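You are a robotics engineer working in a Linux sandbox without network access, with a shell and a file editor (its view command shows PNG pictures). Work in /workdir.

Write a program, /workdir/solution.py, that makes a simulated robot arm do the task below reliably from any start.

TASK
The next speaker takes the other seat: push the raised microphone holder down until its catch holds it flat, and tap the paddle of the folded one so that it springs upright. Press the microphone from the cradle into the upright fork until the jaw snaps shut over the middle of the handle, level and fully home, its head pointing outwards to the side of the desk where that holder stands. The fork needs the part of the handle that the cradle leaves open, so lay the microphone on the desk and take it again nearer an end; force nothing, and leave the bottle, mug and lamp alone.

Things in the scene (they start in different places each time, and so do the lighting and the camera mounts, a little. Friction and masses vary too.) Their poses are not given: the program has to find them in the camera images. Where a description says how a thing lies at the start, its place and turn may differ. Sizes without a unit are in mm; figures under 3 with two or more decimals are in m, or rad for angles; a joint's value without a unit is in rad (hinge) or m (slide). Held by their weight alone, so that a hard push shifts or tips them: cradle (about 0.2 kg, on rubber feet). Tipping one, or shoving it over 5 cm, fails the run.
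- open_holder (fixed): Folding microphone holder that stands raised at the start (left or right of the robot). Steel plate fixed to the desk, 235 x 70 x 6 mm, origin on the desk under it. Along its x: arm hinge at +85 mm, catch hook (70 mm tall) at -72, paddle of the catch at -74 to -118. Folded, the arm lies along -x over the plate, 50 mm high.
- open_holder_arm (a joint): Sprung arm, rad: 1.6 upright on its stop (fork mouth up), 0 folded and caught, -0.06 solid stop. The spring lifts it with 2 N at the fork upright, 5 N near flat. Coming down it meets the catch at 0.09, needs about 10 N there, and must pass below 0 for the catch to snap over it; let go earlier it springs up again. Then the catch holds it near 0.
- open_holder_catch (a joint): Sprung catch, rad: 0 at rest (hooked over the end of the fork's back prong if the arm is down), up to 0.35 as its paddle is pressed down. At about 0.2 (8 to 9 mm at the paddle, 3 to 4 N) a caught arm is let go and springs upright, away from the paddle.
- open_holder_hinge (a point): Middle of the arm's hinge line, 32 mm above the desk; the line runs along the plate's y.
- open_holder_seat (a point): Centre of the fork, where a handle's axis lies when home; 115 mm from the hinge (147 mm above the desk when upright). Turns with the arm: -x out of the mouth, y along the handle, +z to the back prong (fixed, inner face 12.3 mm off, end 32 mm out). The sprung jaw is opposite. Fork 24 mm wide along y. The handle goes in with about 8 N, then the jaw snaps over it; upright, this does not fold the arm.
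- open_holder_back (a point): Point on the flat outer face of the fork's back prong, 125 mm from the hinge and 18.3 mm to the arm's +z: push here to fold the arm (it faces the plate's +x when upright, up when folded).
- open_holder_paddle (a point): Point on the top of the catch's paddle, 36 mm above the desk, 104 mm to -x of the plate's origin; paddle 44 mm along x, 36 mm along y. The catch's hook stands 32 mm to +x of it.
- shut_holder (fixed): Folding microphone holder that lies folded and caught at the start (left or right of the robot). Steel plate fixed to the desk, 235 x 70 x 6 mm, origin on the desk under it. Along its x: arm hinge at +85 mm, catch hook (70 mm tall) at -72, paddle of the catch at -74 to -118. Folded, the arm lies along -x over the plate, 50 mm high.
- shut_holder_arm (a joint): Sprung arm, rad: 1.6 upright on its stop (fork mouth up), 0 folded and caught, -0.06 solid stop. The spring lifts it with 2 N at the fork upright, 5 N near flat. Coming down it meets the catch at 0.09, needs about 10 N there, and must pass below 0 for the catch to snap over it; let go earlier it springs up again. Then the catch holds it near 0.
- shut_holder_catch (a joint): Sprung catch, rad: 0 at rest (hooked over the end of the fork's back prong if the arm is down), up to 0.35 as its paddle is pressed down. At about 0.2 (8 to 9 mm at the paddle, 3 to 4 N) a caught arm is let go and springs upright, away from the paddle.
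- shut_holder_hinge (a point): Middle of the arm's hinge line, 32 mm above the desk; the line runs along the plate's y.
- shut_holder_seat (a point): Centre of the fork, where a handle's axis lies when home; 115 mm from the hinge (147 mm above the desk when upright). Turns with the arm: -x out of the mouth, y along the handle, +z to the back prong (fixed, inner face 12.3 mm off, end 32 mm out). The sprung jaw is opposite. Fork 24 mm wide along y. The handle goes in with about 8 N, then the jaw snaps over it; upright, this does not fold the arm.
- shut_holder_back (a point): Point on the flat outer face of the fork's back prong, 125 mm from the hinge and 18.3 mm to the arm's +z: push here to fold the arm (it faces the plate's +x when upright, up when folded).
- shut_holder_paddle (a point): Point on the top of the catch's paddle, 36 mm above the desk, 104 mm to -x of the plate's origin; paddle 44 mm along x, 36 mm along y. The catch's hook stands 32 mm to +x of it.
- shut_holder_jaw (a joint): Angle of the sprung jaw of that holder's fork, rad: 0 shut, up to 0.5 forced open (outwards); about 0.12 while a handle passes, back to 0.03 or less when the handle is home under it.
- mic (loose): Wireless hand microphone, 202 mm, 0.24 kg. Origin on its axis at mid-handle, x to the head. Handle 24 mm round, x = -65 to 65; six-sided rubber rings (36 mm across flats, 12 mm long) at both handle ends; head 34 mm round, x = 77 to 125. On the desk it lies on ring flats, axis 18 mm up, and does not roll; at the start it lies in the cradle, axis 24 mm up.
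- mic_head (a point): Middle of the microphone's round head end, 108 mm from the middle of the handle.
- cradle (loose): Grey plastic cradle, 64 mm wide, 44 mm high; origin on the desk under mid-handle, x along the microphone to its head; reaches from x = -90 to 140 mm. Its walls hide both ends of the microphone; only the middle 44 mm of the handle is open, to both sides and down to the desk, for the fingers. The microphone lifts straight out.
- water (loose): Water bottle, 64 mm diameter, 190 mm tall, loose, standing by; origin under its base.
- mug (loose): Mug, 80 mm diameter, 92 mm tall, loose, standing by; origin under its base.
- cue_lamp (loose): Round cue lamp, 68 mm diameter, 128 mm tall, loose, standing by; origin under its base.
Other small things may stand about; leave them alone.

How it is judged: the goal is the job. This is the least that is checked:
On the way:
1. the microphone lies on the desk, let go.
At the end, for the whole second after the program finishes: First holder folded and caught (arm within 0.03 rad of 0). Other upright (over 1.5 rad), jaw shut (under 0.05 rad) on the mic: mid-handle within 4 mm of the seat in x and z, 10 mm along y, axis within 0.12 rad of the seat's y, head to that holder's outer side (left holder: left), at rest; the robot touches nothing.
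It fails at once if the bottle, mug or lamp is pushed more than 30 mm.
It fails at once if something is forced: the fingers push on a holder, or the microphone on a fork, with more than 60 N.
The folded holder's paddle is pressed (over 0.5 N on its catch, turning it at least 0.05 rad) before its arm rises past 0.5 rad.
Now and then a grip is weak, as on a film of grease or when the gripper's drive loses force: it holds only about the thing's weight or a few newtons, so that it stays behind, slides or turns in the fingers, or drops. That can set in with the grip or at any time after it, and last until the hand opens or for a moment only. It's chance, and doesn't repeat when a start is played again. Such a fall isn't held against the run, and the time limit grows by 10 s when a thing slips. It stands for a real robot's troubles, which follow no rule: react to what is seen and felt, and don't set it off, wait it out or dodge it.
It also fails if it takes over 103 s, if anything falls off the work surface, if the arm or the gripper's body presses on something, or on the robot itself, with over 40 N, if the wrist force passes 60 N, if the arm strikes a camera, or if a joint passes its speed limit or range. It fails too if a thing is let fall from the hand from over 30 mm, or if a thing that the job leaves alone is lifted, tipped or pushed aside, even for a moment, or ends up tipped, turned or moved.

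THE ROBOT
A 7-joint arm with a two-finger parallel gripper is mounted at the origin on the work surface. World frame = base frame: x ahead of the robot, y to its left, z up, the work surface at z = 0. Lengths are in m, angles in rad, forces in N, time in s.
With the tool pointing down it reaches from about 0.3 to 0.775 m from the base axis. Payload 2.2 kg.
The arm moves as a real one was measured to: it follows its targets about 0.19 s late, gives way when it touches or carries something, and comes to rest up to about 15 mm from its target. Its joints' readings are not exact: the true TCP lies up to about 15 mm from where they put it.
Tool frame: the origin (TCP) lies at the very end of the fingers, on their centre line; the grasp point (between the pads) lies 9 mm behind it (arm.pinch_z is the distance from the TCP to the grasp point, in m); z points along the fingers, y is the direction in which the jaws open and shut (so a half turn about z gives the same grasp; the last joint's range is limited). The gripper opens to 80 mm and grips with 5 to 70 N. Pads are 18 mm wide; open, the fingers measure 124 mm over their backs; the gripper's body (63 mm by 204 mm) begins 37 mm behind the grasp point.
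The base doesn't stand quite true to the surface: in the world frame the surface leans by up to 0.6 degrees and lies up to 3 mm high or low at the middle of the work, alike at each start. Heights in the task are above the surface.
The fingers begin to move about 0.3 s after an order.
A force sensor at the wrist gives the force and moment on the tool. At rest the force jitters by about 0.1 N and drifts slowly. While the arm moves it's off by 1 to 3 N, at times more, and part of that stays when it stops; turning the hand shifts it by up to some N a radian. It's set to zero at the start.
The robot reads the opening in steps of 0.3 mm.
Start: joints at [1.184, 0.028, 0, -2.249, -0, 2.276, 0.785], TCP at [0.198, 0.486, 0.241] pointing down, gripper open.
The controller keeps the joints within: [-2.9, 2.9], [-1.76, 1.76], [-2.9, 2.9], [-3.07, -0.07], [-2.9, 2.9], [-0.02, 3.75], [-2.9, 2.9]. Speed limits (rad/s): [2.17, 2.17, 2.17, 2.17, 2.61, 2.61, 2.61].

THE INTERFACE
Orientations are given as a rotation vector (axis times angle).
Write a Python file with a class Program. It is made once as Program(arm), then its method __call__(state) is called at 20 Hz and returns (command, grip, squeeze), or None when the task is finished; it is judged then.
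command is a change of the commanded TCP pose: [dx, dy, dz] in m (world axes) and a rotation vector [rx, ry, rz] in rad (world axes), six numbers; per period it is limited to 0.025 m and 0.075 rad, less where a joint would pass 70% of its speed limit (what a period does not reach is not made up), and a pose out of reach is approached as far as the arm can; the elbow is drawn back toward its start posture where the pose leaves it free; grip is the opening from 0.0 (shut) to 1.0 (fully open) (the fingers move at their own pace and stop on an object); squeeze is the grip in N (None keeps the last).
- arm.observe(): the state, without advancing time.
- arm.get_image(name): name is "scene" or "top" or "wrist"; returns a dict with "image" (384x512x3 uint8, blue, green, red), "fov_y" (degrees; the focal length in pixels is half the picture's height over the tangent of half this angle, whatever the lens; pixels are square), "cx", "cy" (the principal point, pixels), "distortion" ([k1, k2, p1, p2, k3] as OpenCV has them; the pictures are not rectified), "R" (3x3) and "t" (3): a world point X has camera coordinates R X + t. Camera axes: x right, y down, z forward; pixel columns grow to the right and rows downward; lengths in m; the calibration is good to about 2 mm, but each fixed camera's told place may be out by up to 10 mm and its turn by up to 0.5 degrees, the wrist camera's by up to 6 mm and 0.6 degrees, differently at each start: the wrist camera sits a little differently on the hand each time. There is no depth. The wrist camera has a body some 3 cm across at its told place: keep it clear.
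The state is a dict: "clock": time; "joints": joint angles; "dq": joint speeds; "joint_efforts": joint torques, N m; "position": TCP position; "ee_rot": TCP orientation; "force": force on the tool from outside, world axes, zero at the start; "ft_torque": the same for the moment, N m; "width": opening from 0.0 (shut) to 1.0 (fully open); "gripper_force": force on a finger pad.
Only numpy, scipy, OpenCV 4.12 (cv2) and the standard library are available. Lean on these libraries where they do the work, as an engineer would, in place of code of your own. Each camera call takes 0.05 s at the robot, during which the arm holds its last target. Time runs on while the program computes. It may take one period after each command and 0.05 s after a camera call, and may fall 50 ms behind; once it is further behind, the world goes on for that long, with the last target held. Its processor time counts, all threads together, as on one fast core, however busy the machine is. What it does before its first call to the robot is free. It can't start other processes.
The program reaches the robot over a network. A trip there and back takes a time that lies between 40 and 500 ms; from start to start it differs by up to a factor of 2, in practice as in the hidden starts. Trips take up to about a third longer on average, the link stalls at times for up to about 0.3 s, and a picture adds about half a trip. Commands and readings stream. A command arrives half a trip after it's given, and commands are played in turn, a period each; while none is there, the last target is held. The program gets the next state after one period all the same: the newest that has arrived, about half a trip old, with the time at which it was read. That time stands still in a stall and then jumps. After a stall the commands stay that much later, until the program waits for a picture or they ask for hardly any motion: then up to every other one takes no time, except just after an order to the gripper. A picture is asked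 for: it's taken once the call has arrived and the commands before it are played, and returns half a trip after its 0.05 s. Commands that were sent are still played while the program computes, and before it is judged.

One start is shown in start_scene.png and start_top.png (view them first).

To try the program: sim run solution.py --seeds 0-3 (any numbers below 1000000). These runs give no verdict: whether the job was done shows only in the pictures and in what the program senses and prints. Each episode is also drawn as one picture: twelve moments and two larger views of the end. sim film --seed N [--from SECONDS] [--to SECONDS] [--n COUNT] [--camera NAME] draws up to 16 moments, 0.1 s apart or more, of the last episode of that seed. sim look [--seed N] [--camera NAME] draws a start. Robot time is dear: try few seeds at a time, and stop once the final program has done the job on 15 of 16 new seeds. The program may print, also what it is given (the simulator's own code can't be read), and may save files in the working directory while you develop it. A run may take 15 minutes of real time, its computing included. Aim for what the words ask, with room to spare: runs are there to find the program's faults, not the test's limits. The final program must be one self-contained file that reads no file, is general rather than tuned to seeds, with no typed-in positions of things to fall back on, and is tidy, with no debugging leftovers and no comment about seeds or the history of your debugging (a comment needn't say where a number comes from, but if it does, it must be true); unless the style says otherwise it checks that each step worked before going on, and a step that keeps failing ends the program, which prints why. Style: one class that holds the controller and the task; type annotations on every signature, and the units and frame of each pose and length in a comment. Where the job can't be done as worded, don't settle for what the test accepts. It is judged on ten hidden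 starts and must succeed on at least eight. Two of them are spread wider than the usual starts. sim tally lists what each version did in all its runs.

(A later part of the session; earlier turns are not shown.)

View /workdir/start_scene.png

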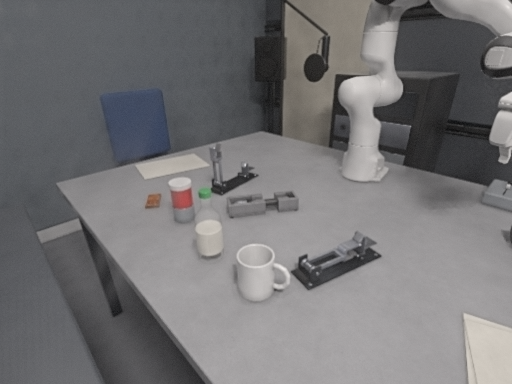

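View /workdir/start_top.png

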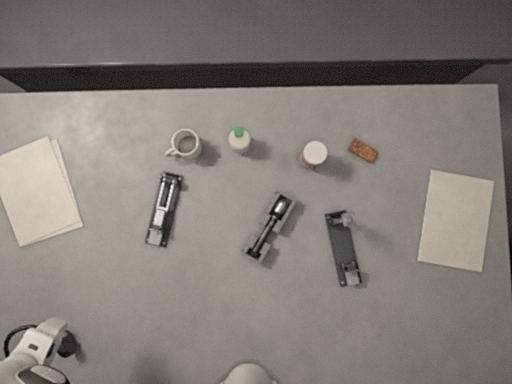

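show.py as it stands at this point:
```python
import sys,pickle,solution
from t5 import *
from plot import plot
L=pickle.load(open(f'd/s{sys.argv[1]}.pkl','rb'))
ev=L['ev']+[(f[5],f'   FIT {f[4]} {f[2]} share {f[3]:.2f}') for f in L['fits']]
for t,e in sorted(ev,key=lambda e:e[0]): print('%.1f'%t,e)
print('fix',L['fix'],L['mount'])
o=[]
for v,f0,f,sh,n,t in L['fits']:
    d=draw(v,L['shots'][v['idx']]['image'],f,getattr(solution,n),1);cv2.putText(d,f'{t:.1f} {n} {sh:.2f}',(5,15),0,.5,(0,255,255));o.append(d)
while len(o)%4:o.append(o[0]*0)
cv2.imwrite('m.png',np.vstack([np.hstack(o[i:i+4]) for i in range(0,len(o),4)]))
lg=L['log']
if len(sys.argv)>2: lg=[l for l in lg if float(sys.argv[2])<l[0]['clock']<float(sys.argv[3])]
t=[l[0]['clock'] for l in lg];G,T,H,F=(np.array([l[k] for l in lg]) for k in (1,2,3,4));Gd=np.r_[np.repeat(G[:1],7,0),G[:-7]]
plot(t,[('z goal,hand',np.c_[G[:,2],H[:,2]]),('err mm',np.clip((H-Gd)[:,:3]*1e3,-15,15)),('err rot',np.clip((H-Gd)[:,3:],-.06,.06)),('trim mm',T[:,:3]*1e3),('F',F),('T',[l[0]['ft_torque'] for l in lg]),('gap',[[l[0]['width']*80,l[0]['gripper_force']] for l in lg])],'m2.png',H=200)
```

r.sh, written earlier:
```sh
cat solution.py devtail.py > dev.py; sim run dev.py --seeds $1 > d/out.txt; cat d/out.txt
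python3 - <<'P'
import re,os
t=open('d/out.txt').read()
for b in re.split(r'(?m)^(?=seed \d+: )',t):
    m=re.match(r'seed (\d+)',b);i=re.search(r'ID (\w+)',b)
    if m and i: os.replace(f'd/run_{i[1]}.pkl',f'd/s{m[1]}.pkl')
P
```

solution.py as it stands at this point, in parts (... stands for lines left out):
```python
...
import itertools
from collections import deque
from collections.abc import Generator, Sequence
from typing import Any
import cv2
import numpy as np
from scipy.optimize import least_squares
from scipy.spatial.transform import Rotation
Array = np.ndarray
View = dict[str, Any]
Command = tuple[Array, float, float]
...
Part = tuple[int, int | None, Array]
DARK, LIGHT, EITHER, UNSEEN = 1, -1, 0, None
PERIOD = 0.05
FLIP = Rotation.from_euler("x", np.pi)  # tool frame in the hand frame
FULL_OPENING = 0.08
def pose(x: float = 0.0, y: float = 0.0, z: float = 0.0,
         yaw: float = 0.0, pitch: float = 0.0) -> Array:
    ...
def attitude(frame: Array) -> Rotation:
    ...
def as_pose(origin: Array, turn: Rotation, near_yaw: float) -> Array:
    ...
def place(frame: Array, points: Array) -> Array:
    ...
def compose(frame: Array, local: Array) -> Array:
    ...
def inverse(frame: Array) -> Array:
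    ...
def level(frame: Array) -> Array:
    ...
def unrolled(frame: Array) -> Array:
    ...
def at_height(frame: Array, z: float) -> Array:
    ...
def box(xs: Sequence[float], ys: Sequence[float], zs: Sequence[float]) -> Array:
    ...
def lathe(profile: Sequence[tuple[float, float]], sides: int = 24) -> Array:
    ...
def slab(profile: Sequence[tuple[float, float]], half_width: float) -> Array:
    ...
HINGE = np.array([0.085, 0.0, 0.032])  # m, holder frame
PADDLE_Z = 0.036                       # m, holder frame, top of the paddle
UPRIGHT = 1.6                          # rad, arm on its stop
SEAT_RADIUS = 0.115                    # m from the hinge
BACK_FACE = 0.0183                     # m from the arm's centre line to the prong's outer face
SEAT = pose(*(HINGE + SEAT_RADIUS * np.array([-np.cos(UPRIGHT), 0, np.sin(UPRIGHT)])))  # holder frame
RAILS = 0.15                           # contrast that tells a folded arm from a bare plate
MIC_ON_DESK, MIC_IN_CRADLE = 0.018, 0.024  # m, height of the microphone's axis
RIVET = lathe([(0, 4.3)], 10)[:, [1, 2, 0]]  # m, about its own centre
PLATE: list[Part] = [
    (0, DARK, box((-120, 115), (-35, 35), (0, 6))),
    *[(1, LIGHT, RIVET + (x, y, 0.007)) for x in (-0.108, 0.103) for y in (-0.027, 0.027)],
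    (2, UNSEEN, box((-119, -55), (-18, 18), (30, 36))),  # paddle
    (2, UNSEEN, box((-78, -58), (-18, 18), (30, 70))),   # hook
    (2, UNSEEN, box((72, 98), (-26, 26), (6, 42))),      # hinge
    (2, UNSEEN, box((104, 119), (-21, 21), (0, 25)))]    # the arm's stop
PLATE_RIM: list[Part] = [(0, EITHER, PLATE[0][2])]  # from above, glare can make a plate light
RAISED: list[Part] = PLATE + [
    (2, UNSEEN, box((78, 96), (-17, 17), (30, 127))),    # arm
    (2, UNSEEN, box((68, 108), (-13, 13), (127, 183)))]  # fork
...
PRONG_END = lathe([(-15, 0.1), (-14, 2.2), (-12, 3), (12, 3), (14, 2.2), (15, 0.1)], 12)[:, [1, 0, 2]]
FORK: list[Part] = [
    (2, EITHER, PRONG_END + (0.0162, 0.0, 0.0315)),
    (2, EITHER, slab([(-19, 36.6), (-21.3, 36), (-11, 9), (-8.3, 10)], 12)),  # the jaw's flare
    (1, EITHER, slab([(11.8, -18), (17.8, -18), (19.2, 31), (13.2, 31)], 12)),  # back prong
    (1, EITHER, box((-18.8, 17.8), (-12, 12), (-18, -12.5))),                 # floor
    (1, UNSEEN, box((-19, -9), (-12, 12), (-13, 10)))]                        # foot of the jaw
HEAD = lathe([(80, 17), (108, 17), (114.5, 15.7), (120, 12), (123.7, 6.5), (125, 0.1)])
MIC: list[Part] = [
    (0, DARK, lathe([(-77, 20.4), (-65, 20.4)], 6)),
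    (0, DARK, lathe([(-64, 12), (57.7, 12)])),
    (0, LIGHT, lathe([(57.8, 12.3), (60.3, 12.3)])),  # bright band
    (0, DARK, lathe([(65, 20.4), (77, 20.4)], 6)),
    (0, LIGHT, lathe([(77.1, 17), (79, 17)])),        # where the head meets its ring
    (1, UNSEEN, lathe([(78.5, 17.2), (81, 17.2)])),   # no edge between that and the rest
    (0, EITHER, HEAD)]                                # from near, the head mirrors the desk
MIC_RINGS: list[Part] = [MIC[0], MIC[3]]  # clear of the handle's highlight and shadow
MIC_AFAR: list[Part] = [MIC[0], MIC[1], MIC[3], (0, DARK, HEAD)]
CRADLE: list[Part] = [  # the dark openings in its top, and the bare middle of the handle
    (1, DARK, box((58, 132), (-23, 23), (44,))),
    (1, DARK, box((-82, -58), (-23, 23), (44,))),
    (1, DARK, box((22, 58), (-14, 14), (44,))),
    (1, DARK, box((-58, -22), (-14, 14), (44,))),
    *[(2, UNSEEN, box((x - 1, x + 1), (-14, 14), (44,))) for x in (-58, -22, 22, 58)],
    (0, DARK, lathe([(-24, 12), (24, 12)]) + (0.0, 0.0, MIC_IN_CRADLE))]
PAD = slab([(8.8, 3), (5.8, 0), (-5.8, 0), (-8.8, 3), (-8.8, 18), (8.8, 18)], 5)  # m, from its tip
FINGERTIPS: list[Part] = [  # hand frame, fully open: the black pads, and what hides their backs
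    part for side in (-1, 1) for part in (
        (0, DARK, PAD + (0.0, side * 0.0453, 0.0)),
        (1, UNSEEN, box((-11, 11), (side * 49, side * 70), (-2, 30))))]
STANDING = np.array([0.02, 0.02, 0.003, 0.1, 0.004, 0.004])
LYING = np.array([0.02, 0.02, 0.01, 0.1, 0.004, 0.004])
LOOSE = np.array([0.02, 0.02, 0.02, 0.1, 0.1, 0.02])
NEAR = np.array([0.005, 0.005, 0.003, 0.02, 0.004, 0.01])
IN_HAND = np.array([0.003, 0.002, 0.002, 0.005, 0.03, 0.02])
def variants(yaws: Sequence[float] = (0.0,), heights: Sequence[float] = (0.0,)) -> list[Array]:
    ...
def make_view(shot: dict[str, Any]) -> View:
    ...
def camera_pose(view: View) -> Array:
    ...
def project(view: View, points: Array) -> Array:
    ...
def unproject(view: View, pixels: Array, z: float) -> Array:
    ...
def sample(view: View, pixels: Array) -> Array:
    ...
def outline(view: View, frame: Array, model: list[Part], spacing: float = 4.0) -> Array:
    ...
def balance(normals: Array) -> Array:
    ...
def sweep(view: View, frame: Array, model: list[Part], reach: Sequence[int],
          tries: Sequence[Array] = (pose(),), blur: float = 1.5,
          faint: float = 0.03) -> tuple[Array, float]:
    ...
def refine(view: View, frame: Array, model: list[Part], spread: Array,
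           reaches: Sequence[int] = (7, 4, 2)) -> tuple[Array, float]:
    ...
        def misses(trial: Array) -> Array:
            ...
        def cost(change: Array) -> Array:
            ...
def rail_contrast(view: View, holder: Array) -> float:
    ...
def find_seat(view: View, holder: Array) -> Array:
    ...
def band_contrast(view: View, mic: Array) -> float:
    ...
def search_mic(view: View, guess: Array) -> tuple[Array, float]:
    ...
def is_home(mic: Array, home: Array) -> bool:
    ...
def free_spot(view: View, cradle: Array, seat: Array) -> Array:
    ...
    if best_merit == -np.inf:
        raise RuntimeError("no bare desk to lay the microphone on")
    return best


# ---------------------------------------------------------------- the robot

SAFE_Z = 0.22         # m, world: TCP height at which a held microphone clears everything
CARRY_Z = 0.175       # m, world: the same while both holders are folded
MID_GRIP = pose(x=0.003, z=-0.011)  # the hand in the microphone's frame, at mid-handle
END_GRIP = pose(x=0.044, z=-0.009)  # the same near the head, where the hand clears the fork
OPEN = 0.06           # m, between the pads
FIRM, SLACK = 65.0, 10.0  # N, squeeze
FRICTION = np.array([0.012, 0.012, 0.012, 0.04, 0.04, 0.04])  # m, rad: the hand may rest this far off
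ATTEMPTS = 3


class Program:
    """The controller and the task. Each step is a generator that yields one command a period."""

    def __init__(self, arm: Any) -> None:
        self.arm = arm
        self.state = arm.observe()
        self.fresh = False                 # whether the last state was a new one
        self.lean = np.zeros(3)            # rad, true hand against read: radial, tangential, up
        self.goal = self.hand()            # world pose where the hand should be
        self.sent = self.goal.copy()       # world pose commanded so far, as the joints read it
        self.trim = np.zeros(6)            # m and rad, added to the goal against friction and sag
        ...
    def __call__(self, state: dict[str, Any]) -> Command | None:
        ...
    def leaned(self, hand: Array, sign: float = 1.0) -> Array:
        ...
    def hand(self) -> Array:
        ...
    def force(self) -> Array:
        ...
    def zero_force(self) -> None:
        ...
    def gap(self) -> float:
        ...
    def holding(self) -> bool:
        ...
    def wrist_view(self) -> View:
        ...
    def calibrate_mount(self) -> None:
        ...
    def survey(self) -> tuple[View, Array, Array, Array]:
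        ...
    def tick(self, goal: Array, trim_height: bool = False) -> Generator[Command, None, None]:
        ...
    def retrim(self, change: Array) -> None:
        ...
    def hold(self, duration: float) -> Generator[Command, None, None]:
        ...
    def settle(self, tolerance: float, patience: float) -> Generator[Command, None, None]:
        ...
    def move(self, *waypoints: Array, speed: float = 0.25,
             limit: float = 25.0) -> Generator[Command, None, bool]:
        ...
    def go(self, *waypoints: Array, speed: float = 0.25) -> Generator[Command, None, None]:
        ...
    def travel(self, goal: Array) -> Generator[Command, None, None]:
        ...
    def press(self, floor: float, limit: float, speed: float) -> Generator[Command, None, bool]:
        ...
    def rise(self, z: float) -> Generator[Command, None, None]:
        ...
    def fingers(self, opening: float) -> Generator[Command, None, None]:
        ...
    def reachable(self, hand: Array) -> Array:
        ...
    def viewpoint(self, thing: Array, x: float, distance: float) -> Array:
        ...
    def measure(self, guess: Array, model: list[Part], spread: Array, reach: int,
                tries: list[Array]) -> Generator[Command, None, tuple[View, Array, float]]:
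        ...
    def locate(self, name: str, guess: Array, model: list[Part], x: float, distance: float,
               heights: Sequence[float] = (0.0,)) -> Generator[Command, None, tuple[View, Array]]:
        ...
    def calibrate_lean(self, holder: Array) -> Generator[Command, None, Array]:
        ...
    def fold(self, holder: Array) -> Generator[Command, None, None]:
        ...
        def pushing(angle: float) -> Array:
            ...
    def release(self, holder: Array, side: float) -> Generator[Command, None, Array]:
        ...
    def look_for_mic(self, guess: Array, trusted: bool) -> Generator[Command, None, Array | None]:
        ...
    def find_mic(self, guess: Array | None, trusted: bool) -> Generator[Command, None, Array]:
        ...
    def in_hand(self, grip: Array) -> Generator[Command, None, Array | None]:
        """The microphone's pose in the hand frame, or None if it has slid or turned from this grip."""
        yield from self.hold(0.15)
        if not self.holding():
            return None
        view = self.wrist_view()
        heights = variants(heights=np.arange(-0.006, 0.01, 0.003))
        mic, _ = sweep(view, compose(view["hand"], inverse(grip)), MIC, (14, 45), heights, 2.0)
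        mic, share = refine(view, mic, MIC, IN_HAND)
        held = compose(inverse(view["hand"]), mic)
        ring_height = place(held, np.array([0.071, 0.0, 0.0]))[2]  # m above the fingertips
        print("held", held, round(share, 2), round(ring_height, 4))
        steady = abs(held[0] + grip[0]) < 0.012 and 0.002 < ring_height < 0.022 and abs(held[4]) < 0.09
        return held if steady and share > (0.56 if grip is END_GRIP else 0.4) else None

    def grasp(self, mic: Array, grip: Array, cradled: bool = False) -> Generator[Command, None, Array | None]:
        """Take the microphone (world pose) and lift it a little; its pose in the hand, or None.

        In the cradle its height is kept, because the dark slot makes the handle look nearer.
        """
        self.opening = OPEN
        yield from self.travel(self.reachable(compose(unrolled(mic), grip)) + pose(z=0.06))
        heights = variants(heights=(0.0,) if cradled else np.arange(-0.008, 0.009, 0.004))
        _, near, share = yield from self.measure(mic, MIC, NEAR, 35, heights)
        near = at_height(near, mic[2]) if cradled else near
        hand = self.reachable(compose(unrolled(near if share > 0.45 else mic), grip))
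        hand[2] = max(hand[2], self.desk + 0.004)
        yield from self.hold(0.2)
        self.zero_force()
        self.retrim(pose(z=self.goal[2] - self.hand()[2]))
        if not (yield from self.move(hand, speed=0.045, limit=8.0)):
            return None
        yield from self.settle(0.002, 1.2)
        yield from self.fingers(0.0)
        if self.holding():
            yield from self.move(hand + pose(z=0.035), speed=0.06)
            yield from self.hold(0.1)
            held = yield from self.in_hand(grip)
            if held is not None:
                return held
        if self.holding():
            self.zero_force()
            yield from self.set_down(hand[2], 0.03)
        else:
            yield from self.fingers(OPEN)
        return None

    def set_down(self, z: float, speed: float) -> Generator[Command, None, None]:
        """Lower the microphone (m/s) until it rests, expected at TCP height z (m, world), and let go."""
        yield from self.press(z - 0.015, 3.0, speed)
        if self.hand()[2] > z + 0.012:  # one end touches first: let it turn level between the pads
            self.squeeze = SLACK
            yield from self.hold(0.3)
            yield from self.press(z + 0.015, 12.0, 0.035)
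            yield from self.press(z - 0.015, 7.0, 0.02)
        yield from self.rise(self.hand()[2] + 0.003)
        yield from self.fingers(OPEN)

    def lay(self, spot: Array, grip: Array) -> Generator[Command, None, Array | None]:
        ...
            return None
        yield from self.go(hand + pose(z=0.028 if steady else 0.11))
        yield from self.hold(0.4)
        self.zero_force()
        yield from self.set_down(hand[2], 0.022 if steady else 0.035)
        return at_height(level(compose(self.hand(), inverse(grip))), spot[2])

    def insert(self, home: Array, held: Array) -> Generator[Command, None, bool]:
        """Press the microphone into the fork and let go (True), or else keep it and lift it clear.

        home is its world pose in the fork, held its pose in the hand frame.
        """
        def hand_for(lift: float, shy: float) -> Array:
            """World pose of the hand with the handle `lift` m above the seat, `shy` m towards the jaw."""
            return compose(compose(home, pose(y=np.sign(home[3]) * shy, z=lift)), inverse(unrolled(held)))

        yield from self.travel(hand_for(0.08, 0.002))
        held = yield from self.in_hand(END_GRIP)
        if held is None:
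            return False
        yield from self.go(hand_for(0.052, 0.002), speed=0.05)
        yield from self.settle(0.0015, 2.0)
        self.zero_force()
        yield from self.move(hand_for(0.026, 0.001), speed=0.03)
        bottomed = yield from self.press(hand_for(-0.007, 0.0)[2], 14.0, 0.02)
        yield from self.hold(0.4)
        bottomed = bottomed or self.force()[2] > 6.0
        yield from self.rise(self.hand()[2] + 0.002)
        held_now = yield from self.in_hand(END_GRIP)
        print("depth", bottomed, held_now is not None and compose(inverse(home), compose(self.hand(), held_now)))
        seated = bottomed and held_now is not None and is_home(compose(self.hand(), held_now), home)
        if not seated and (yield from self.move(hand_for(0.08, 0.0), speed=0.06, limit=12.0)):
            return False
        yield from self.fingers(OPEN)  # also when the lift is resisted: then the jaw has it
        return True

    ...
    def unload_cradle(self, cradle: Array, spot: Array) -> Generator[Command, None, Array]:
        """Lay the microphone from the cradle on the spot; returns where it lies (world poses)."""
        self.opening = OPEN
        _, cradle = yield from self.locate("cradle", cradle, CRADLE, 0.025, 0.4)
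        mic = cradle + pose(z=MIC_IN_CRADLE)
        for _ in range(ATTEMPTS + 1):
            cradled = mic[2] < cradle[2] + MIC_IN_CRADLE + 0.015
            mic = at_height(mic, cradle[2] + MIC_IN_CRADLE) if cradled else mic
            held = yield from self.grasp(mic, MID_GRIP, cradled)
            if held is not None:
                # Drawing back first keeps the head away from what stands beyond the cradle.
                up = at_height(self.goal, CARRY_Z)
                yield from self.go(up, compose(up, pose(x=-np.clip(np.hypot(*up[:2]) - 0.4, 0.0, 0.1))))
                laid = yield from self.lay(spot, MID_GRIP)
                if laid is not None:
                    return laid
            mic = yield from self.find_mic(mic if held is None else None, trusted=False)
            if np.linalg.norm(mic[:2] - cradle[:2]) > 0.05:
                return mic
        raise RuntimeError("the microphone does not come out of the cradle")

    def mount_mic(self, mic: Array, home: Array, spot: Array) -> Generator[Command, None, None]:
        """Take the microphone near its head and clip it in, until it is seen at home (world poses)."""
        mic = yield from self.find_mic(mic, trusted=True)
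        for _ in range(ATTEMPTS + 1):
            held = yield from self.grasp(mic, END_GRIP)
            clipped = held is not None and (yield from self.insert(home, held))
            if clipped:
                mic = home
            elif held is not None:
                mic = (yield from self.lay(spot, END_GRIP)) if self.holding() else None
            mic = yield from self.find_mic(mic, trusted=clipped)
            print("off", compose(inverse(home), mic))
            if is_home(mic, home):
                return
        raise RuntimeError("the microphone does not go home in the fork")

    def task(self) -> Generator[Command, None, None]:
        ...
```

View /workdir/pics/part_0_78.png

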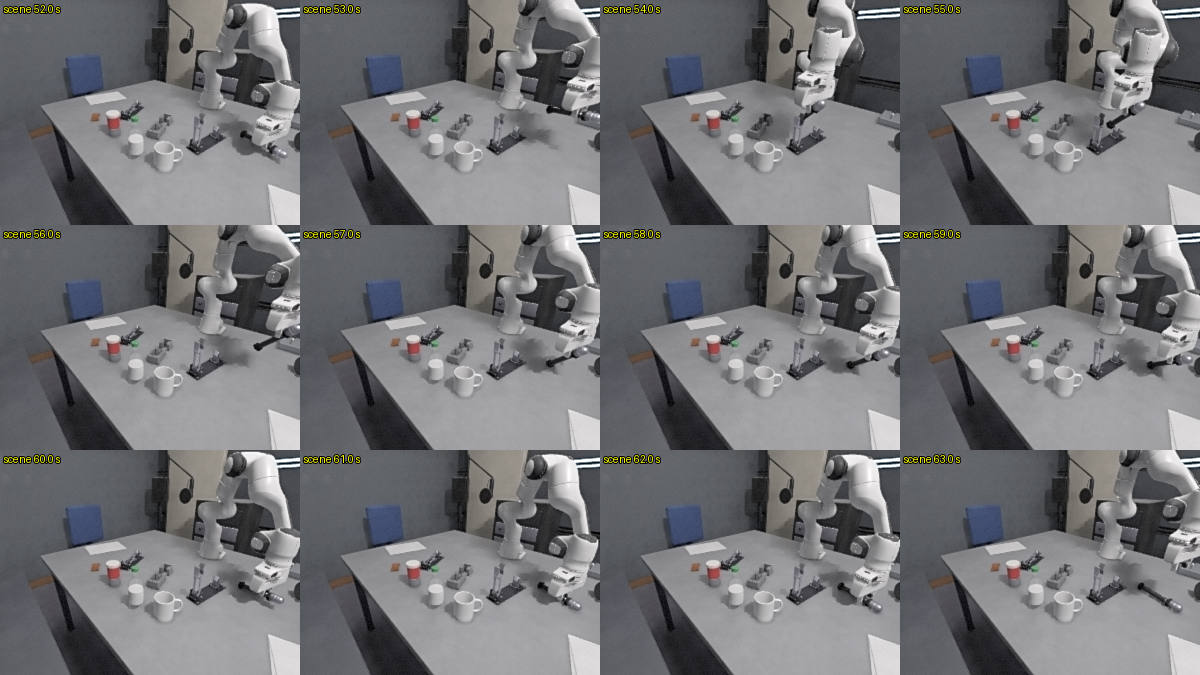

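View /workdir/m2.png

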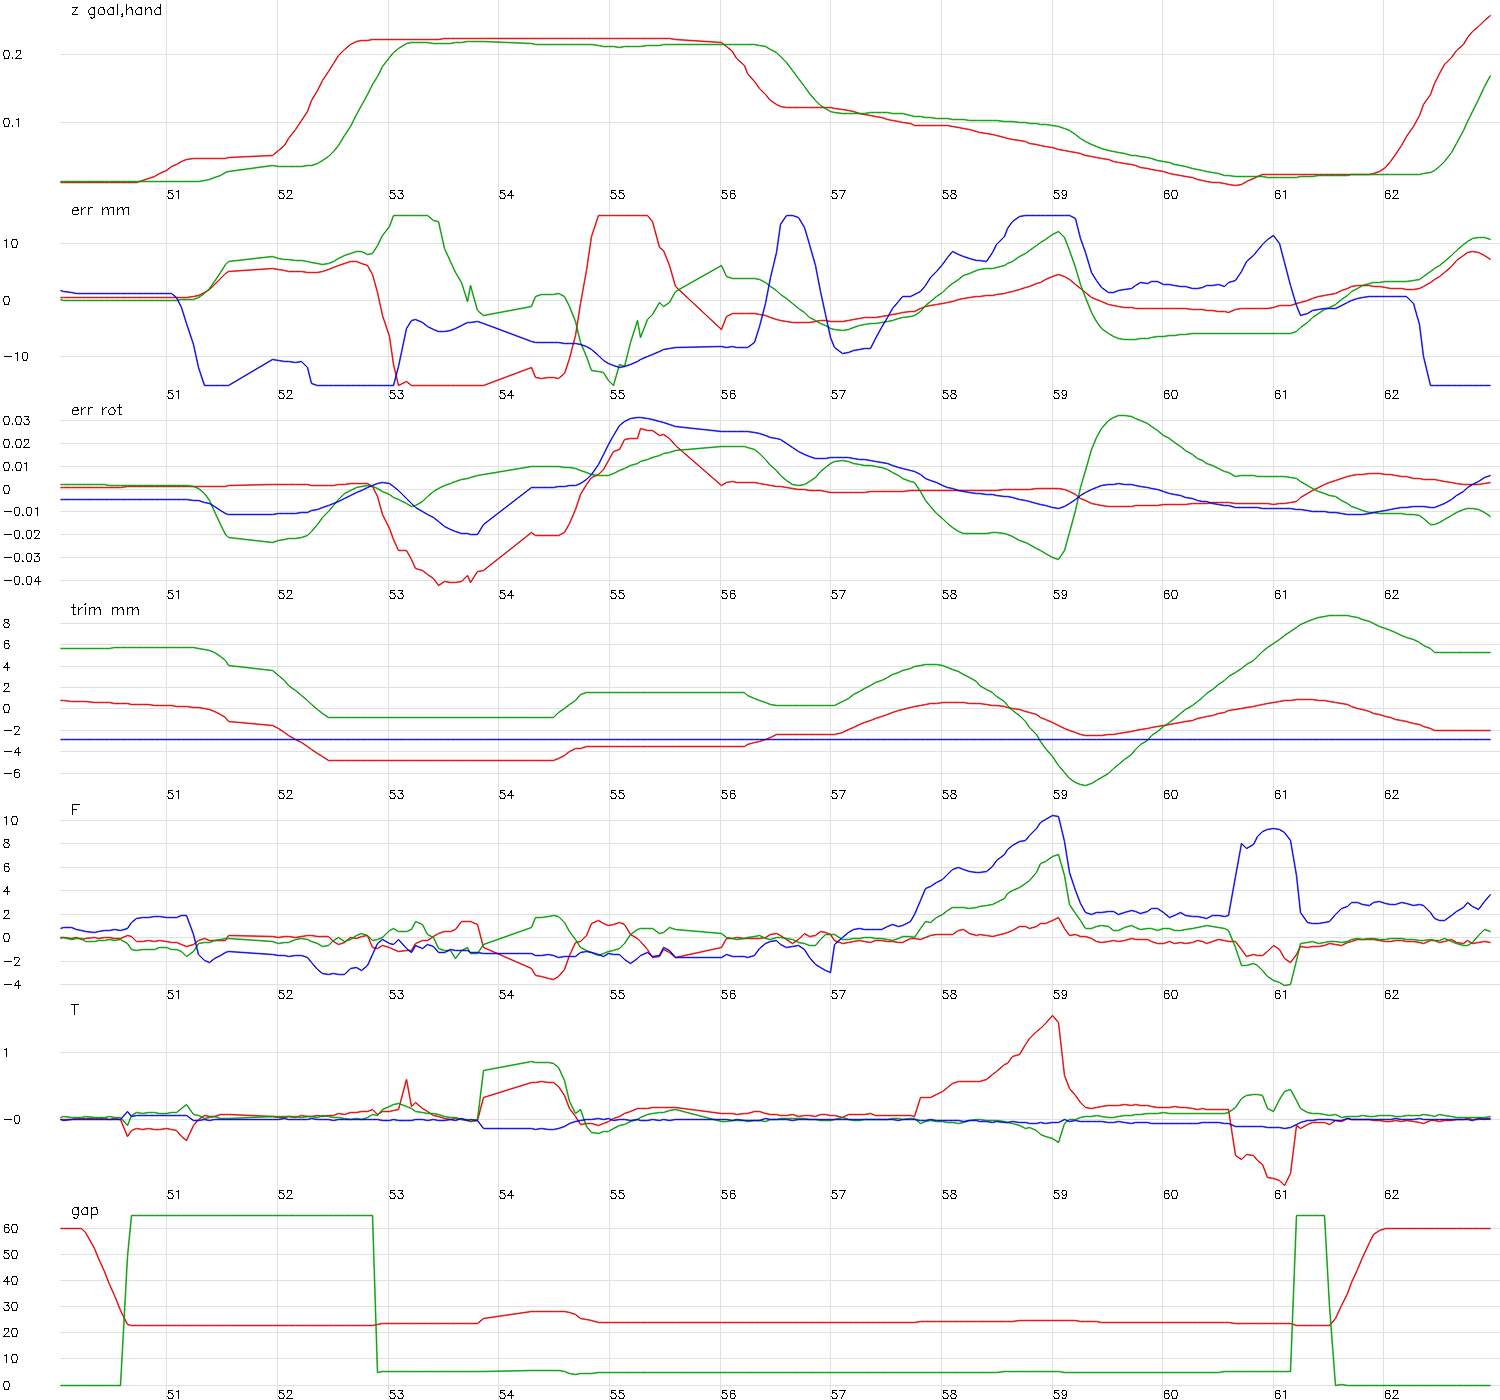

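```bash
cd /workdir && python3 - <<'P'
s=open('solution.py').read()
def rep(a,b):
    global s
    assert s.count(a)==1,(a,s.count(a))
    s=s.replace(a,b)
rep('''SAFE_Z = 0.22         # m, world: TCP height at which a held microphone clears everything
CARRY_Z = 0.175       # m, world: the same while both holders are folded
''','''SAFE_Z = 0.22         # m, world: TCP height at which the hand clears everything
CARRY_Z = 0.18        # m, world: TCP height at which even a dangling microphone clears folded holders
HIGH_Z = 0.3          # m, world: the same for an upright holder
DANGLE = 0.121        # m, from either grip to the end that sinks if the microphone turns in it
''')
rep("0.002 < ring_height < 0.022","0.002 < ring_height < 0.025")
rep("yield from self.set_down(hand[2], 0.03)","yield from self.set_down(hand[2], grip, 0.03)")
a=s.index("    def set_down("); b=s.index("    def insert(")
s=s[:a]+'''    def set_down(self, z: float, grip: Array, speed: float) -> Generator[Command, None, None]:
        """Lower the microphone (m/s) until it rests, expected at TCP height z (m, world), and let go.

        If one end touches first, the grip is eased and the hand swings down about that end.
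        """
        yield from self.press(z - 0.015, 3.0, speed)
        start = at_height(self.goal, self.hand()[2])
        excess = min(start[2] - z, 0.95 * DANGLE)
        if excess > 0.012:
            self.squeeze = SLACK
            yield from self.hold(0.3)
            slope = np.arcsin(excess / DANGLE)
            for angle in np.arange(slope, 0.08, -0.4 * PERIOD):
                if np.linalg.norm(self.force()) > 20.0:
                    break
                ahead, up = DANGLE * (np.cos(angle) - np.cos(slope)), DANGLE * np.sin(angle) - excess
                yield from self.tick(compose(start, pose(x=high_end(grip) * ahead, z=up)))
            yield from self.hold(0.3)
            yield from self.press(z - 0.015, 7.0, 0.02)
        yield from self.rise(self.hand()[2] + 0.003)
        yield from self.fingers(OPEN)

    def lay(self, spot: Array, grip: Array, *via: Array) -> Generator[Command, None, Array | None]:
        """Carry the microphone, held in this grip, via world poses to the spot (world) and lay it down.

        Returns its world pose, or None if it fell on the way.
        """
        hand = self.reachable(compose(spot, grip))
        yield from self.go(*via, at_height(hand, via[-1][2]))
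        steady = (yield from self.in_hand(grip)) is not None
        if not self.holding():
            return None
        above = pose(z=0.028) if steady else pose(x=-0.025 * high_end(grip), z=DANGLE + 0.01)
        yield from self.go(compose(hand, above))
        yield from self.hold(0.4)
        self.zero_force()
        yield from self.set_down(hand[2], grip, 0.022 if steady else 0.035)
        return at_height(level(compose(self.hand(), inverse(grip))), spot[2])

'''+s[b:]
rep('''ATTEMPTS = 3

''','''ATTEMPTS = 3


def high_end(grip: Array) -> float:
    """The end that rises when the microphone turns in a weak grip: 1 for the head, -1 for the tail."""
    return 1.0 if grip is END_GRIP else -1.0

''')
rep('''        yield from self.travel(hand_for(0.08, 0.002))
        held = yield from self.in_hand(END_GRIP)
        if held is None:
            return False
''','''        yield from self.go(at_height(self.goal, HIGH_Z), at_height(hand_for(0.0, 0.002), HIGH_Z), speed=0.3)
        held = yield from self.in_hand(END_GRIP)
        if held is None:
            return False
        yield from self.go(hand_for(0.075, 0.002))
''')
rep('''                yield from self.go(up, compose(up, pose(x=-np.clip(np.hypot(*up[:2]) - 0.4, 0.0, 0.1))))
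                laid = yield from self.lay(spot, MID_GRIP)
''','''                back = compose(up, pose(x=-np.clip(np.hypot(*up[:2]) - 0.4, 0.0, 0.1)))
                laid = yield from self.lay(spot, MID_GRIP, up, back)
''')
rep('''                mic = (yield from self.lay(spot, END_GRIP)) if self.holding() else None
''','''                up = at_height(self.goal, HIGH_Z)
                mic = (yield from self.lay(spot, END_GRIP, up)) if self.holding() else None
''')
open('solution.py','w').write(s)
P
bash r.sh 12 weak:mid; python3 show.py 12 22 45| sed -n 9,100p
```

View /workdir/m2.png

```text
seed 12: ran (65.08 s, 1.66 s of it while the program computed)
  peaks (forces smoothed over 0.04 s; joint_speed as a share of its limit): {'wrist_N': 18.66, 'joint_speed': 0.6}
  printed:
    held [-0.005  -0.0008  0.0052  0.0012 -0.0199  0.0001] 0.52 0.0067
    FAULT at 25.1333
    held [-0.0035 -0.0005  0.0129  0.001  -0.0033 -0.012 ] 0.57 0.0132
    held [-0.044  -0.0002  0.0066 -0.0082 -0.0202 -0.0044] 0.78 0.008
    held [-0.044  -0.0002  0.0064 -0.0081 -0.0201 -0.0052] 0.84 0.0079
    held [-0.044  -0.      0.0068 -0.0079 -0.015  -0.0086] 0.82 0.0079
    depth True [ 0.0007 -0.0008  0.0021 -0.0015 -0.0001 -0.0159]
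    off [ 0.0053  0.0001 -0.0034 -0.0102 -0.0002 -0.    ]
    Done at 63.2 s.
    ID 88c5d1 lean [ 0.0657 -0.0184  0.    ] fix [0.0014 0.0002 0.0037]
seed 12 drawn, picture: /workdir/pics/film_20_12.png
1 run
13.5 press (2.0s) -> False F=[-3.9547 -1.5506  6.2173] z=0.0492 floor=0.0508
15.6 rails 0.478
15.6 fold (9.5s) -> None
17.2 locate (1.6s) -> [array([ 0.4283, -0.0835,  0.0008, -0.1311,  0.    ,  0.    ])]
17.2    FIT CRADLE [ 0.4283 -0.0835  0.0008 -0.1311 -0.0003  0.    ] share 0.82
19.0    FIT MIC [ 0.4217 -0.0885  0.0208 -0.1231 -0.     -0.0007] share 0.57
22.0 settle (1.2s) -> None err=[-1.4723 -0.4579 -2.6908  6.2914 -0.1307  3.4484]
23.8 in_hand (0.1s) -> [-0.005  -0.0008  0.0052  0.0012 -0.0199  0.0001]
23.8 grasp (6.6s) -> [-0.005  -0.0008  0.0052  0.0012 -0.0199  0.0001]
23.8    FIT MIC [ 0.4266 -0.0912  0.0432 -0.1192 -0.0384 -0.0028] share 0.52
26.9 in_hand (0.1s) -> [-0.0035 -0.0005  0.0129  0.001  -0.0033 -0.012 ]
26.9    FIT MIC [ 0.427   0.1222  0.1872  1.3374 -0.0087 -0.0238] share 0.57
30.4 press (1.9s) -> True F=[-2.0733  0.0527  4.5659] z=0.0087 floor=0.0010
31.4 set_down (2.9s) -> None
31.4 lay (7.7s) -> [0.4356 0.1249 0.027  1.3639 0.     0.    ]
31.4 unload_cradle (15.8s) -> [0.4356 0.1249 0.027  1.3639 0.     0.    ]
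34.3 locate (2.9s) -> [array([ 0.5265,  0.3161,  0.0051, -0.2346,  0.    ,  0.    ])]
34.3    FIT PLATE [ 0.5265  0.3161  0.0051 -0.2346 -0.0002  0.0003] share 0.89
37.1 settle (0.8s) -> None err=[  2.4677   2.4232   1.0479  11.196  -15.011   10.6001]
38.6 press (1.5s) -> False F=[-1.4665 -0.581   2.2911] z=0.0383 floor=0.0391
41.5 rails 0.029
41.5 release (10.1s) -> [0.6122 0.2828 0.151  1.339  0.     0.    ]
41.5    FIT RAISED [ 0.5254  0.3116  0.0041 -0.2322  0.0003  0.0014] share 0.78
41.5    FIT FORK [ 0.6122  0.2828  0.151  -0.2318  0.0005 -0.    ] share 0.59
43.3 look_for_mic (1.8s) -> [ 0.436   0.1298  0.0183  1.3642 -0.0008 -0.    ]
43.3 find_mic (1.8s) -> [ 0.436   0.1298  0.0183  1.3642 -0.0008 -0.    ]
43.3    FIT MIC [ 0.436   0.1298  0.0183  1.3642 -0.0008 -0.    ] share 0.59
45.0    FIT MIC [ 0.4352  0.1226  0.0199  1.3821 -0.0024 -0.0013] share 0.68
47.9 settle (1.2s) -> None err=[-0.4649 -0.7912 -2.8125  0.7651  0.4179 -0.9859]
49.7 in_hand (0.1s) -> [-0.044  -0.0002  0.0066 -0.0082 -0.0202 -0.0044]
49.7 grasp (6.5s) -> [-0.044  -0.0002  0.0066 -0.0082 -0.0202 -0.0044]
49.7    FIT MIC [ 0.4439  0.1264  0.0434  1.3731 -0.0403 -0.0199] share 0.78
52.0 in_hand (0.1s) -> [-0.044  -0.0002  0.0064 -0.0081 -0.0201 -0.0052]
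52.0    FIT MIC [ 0.6014  0.2793  0.2961  1.357  -0.0262  0.0044] share 0.84
55.5 settle (2.0s) -> None err=[-1.4648 -0.5679  2.0485  0.0942 -1.1038  2.7948]
59.6 press (3.2s) -> True F=[ 0.1579 -2.4181 14.4143] z=0.1436 floor=0.1367
60.6 in_hand (0.2s) -> [-0.044  -0.      0.0068 -0.0079 -0.015  -0.0086]
60.6    FIT MIC [ 0.613   0.2837  0.1534  1.3385 -0.0007 -0.0158] share 0.82
61.8 insert (12.0s) -> True
63.2 look_for_mic (1.5s) -> [ 0.6132  0.2879  0.1476  1.3288 -0.0002 -0.    ]
63.2 find_mic (1.5s) -> [ 0.6132  0.2879  0.1476  1.3288 -0.0002 -0.    ]
63.2 mount_mic (21.7s) -> None
63.2    FIT MIC [ 0.6132  0.2879  0.1476  1.3288 -0.0002 -0.    ] share 0.71
fix [ 0.0014  0.0002  0.0037 -0.0008  0.     -0.0006] [ 0.0701  0.0119  0.0915 -1.5715 -0.0013  2.8062]
```

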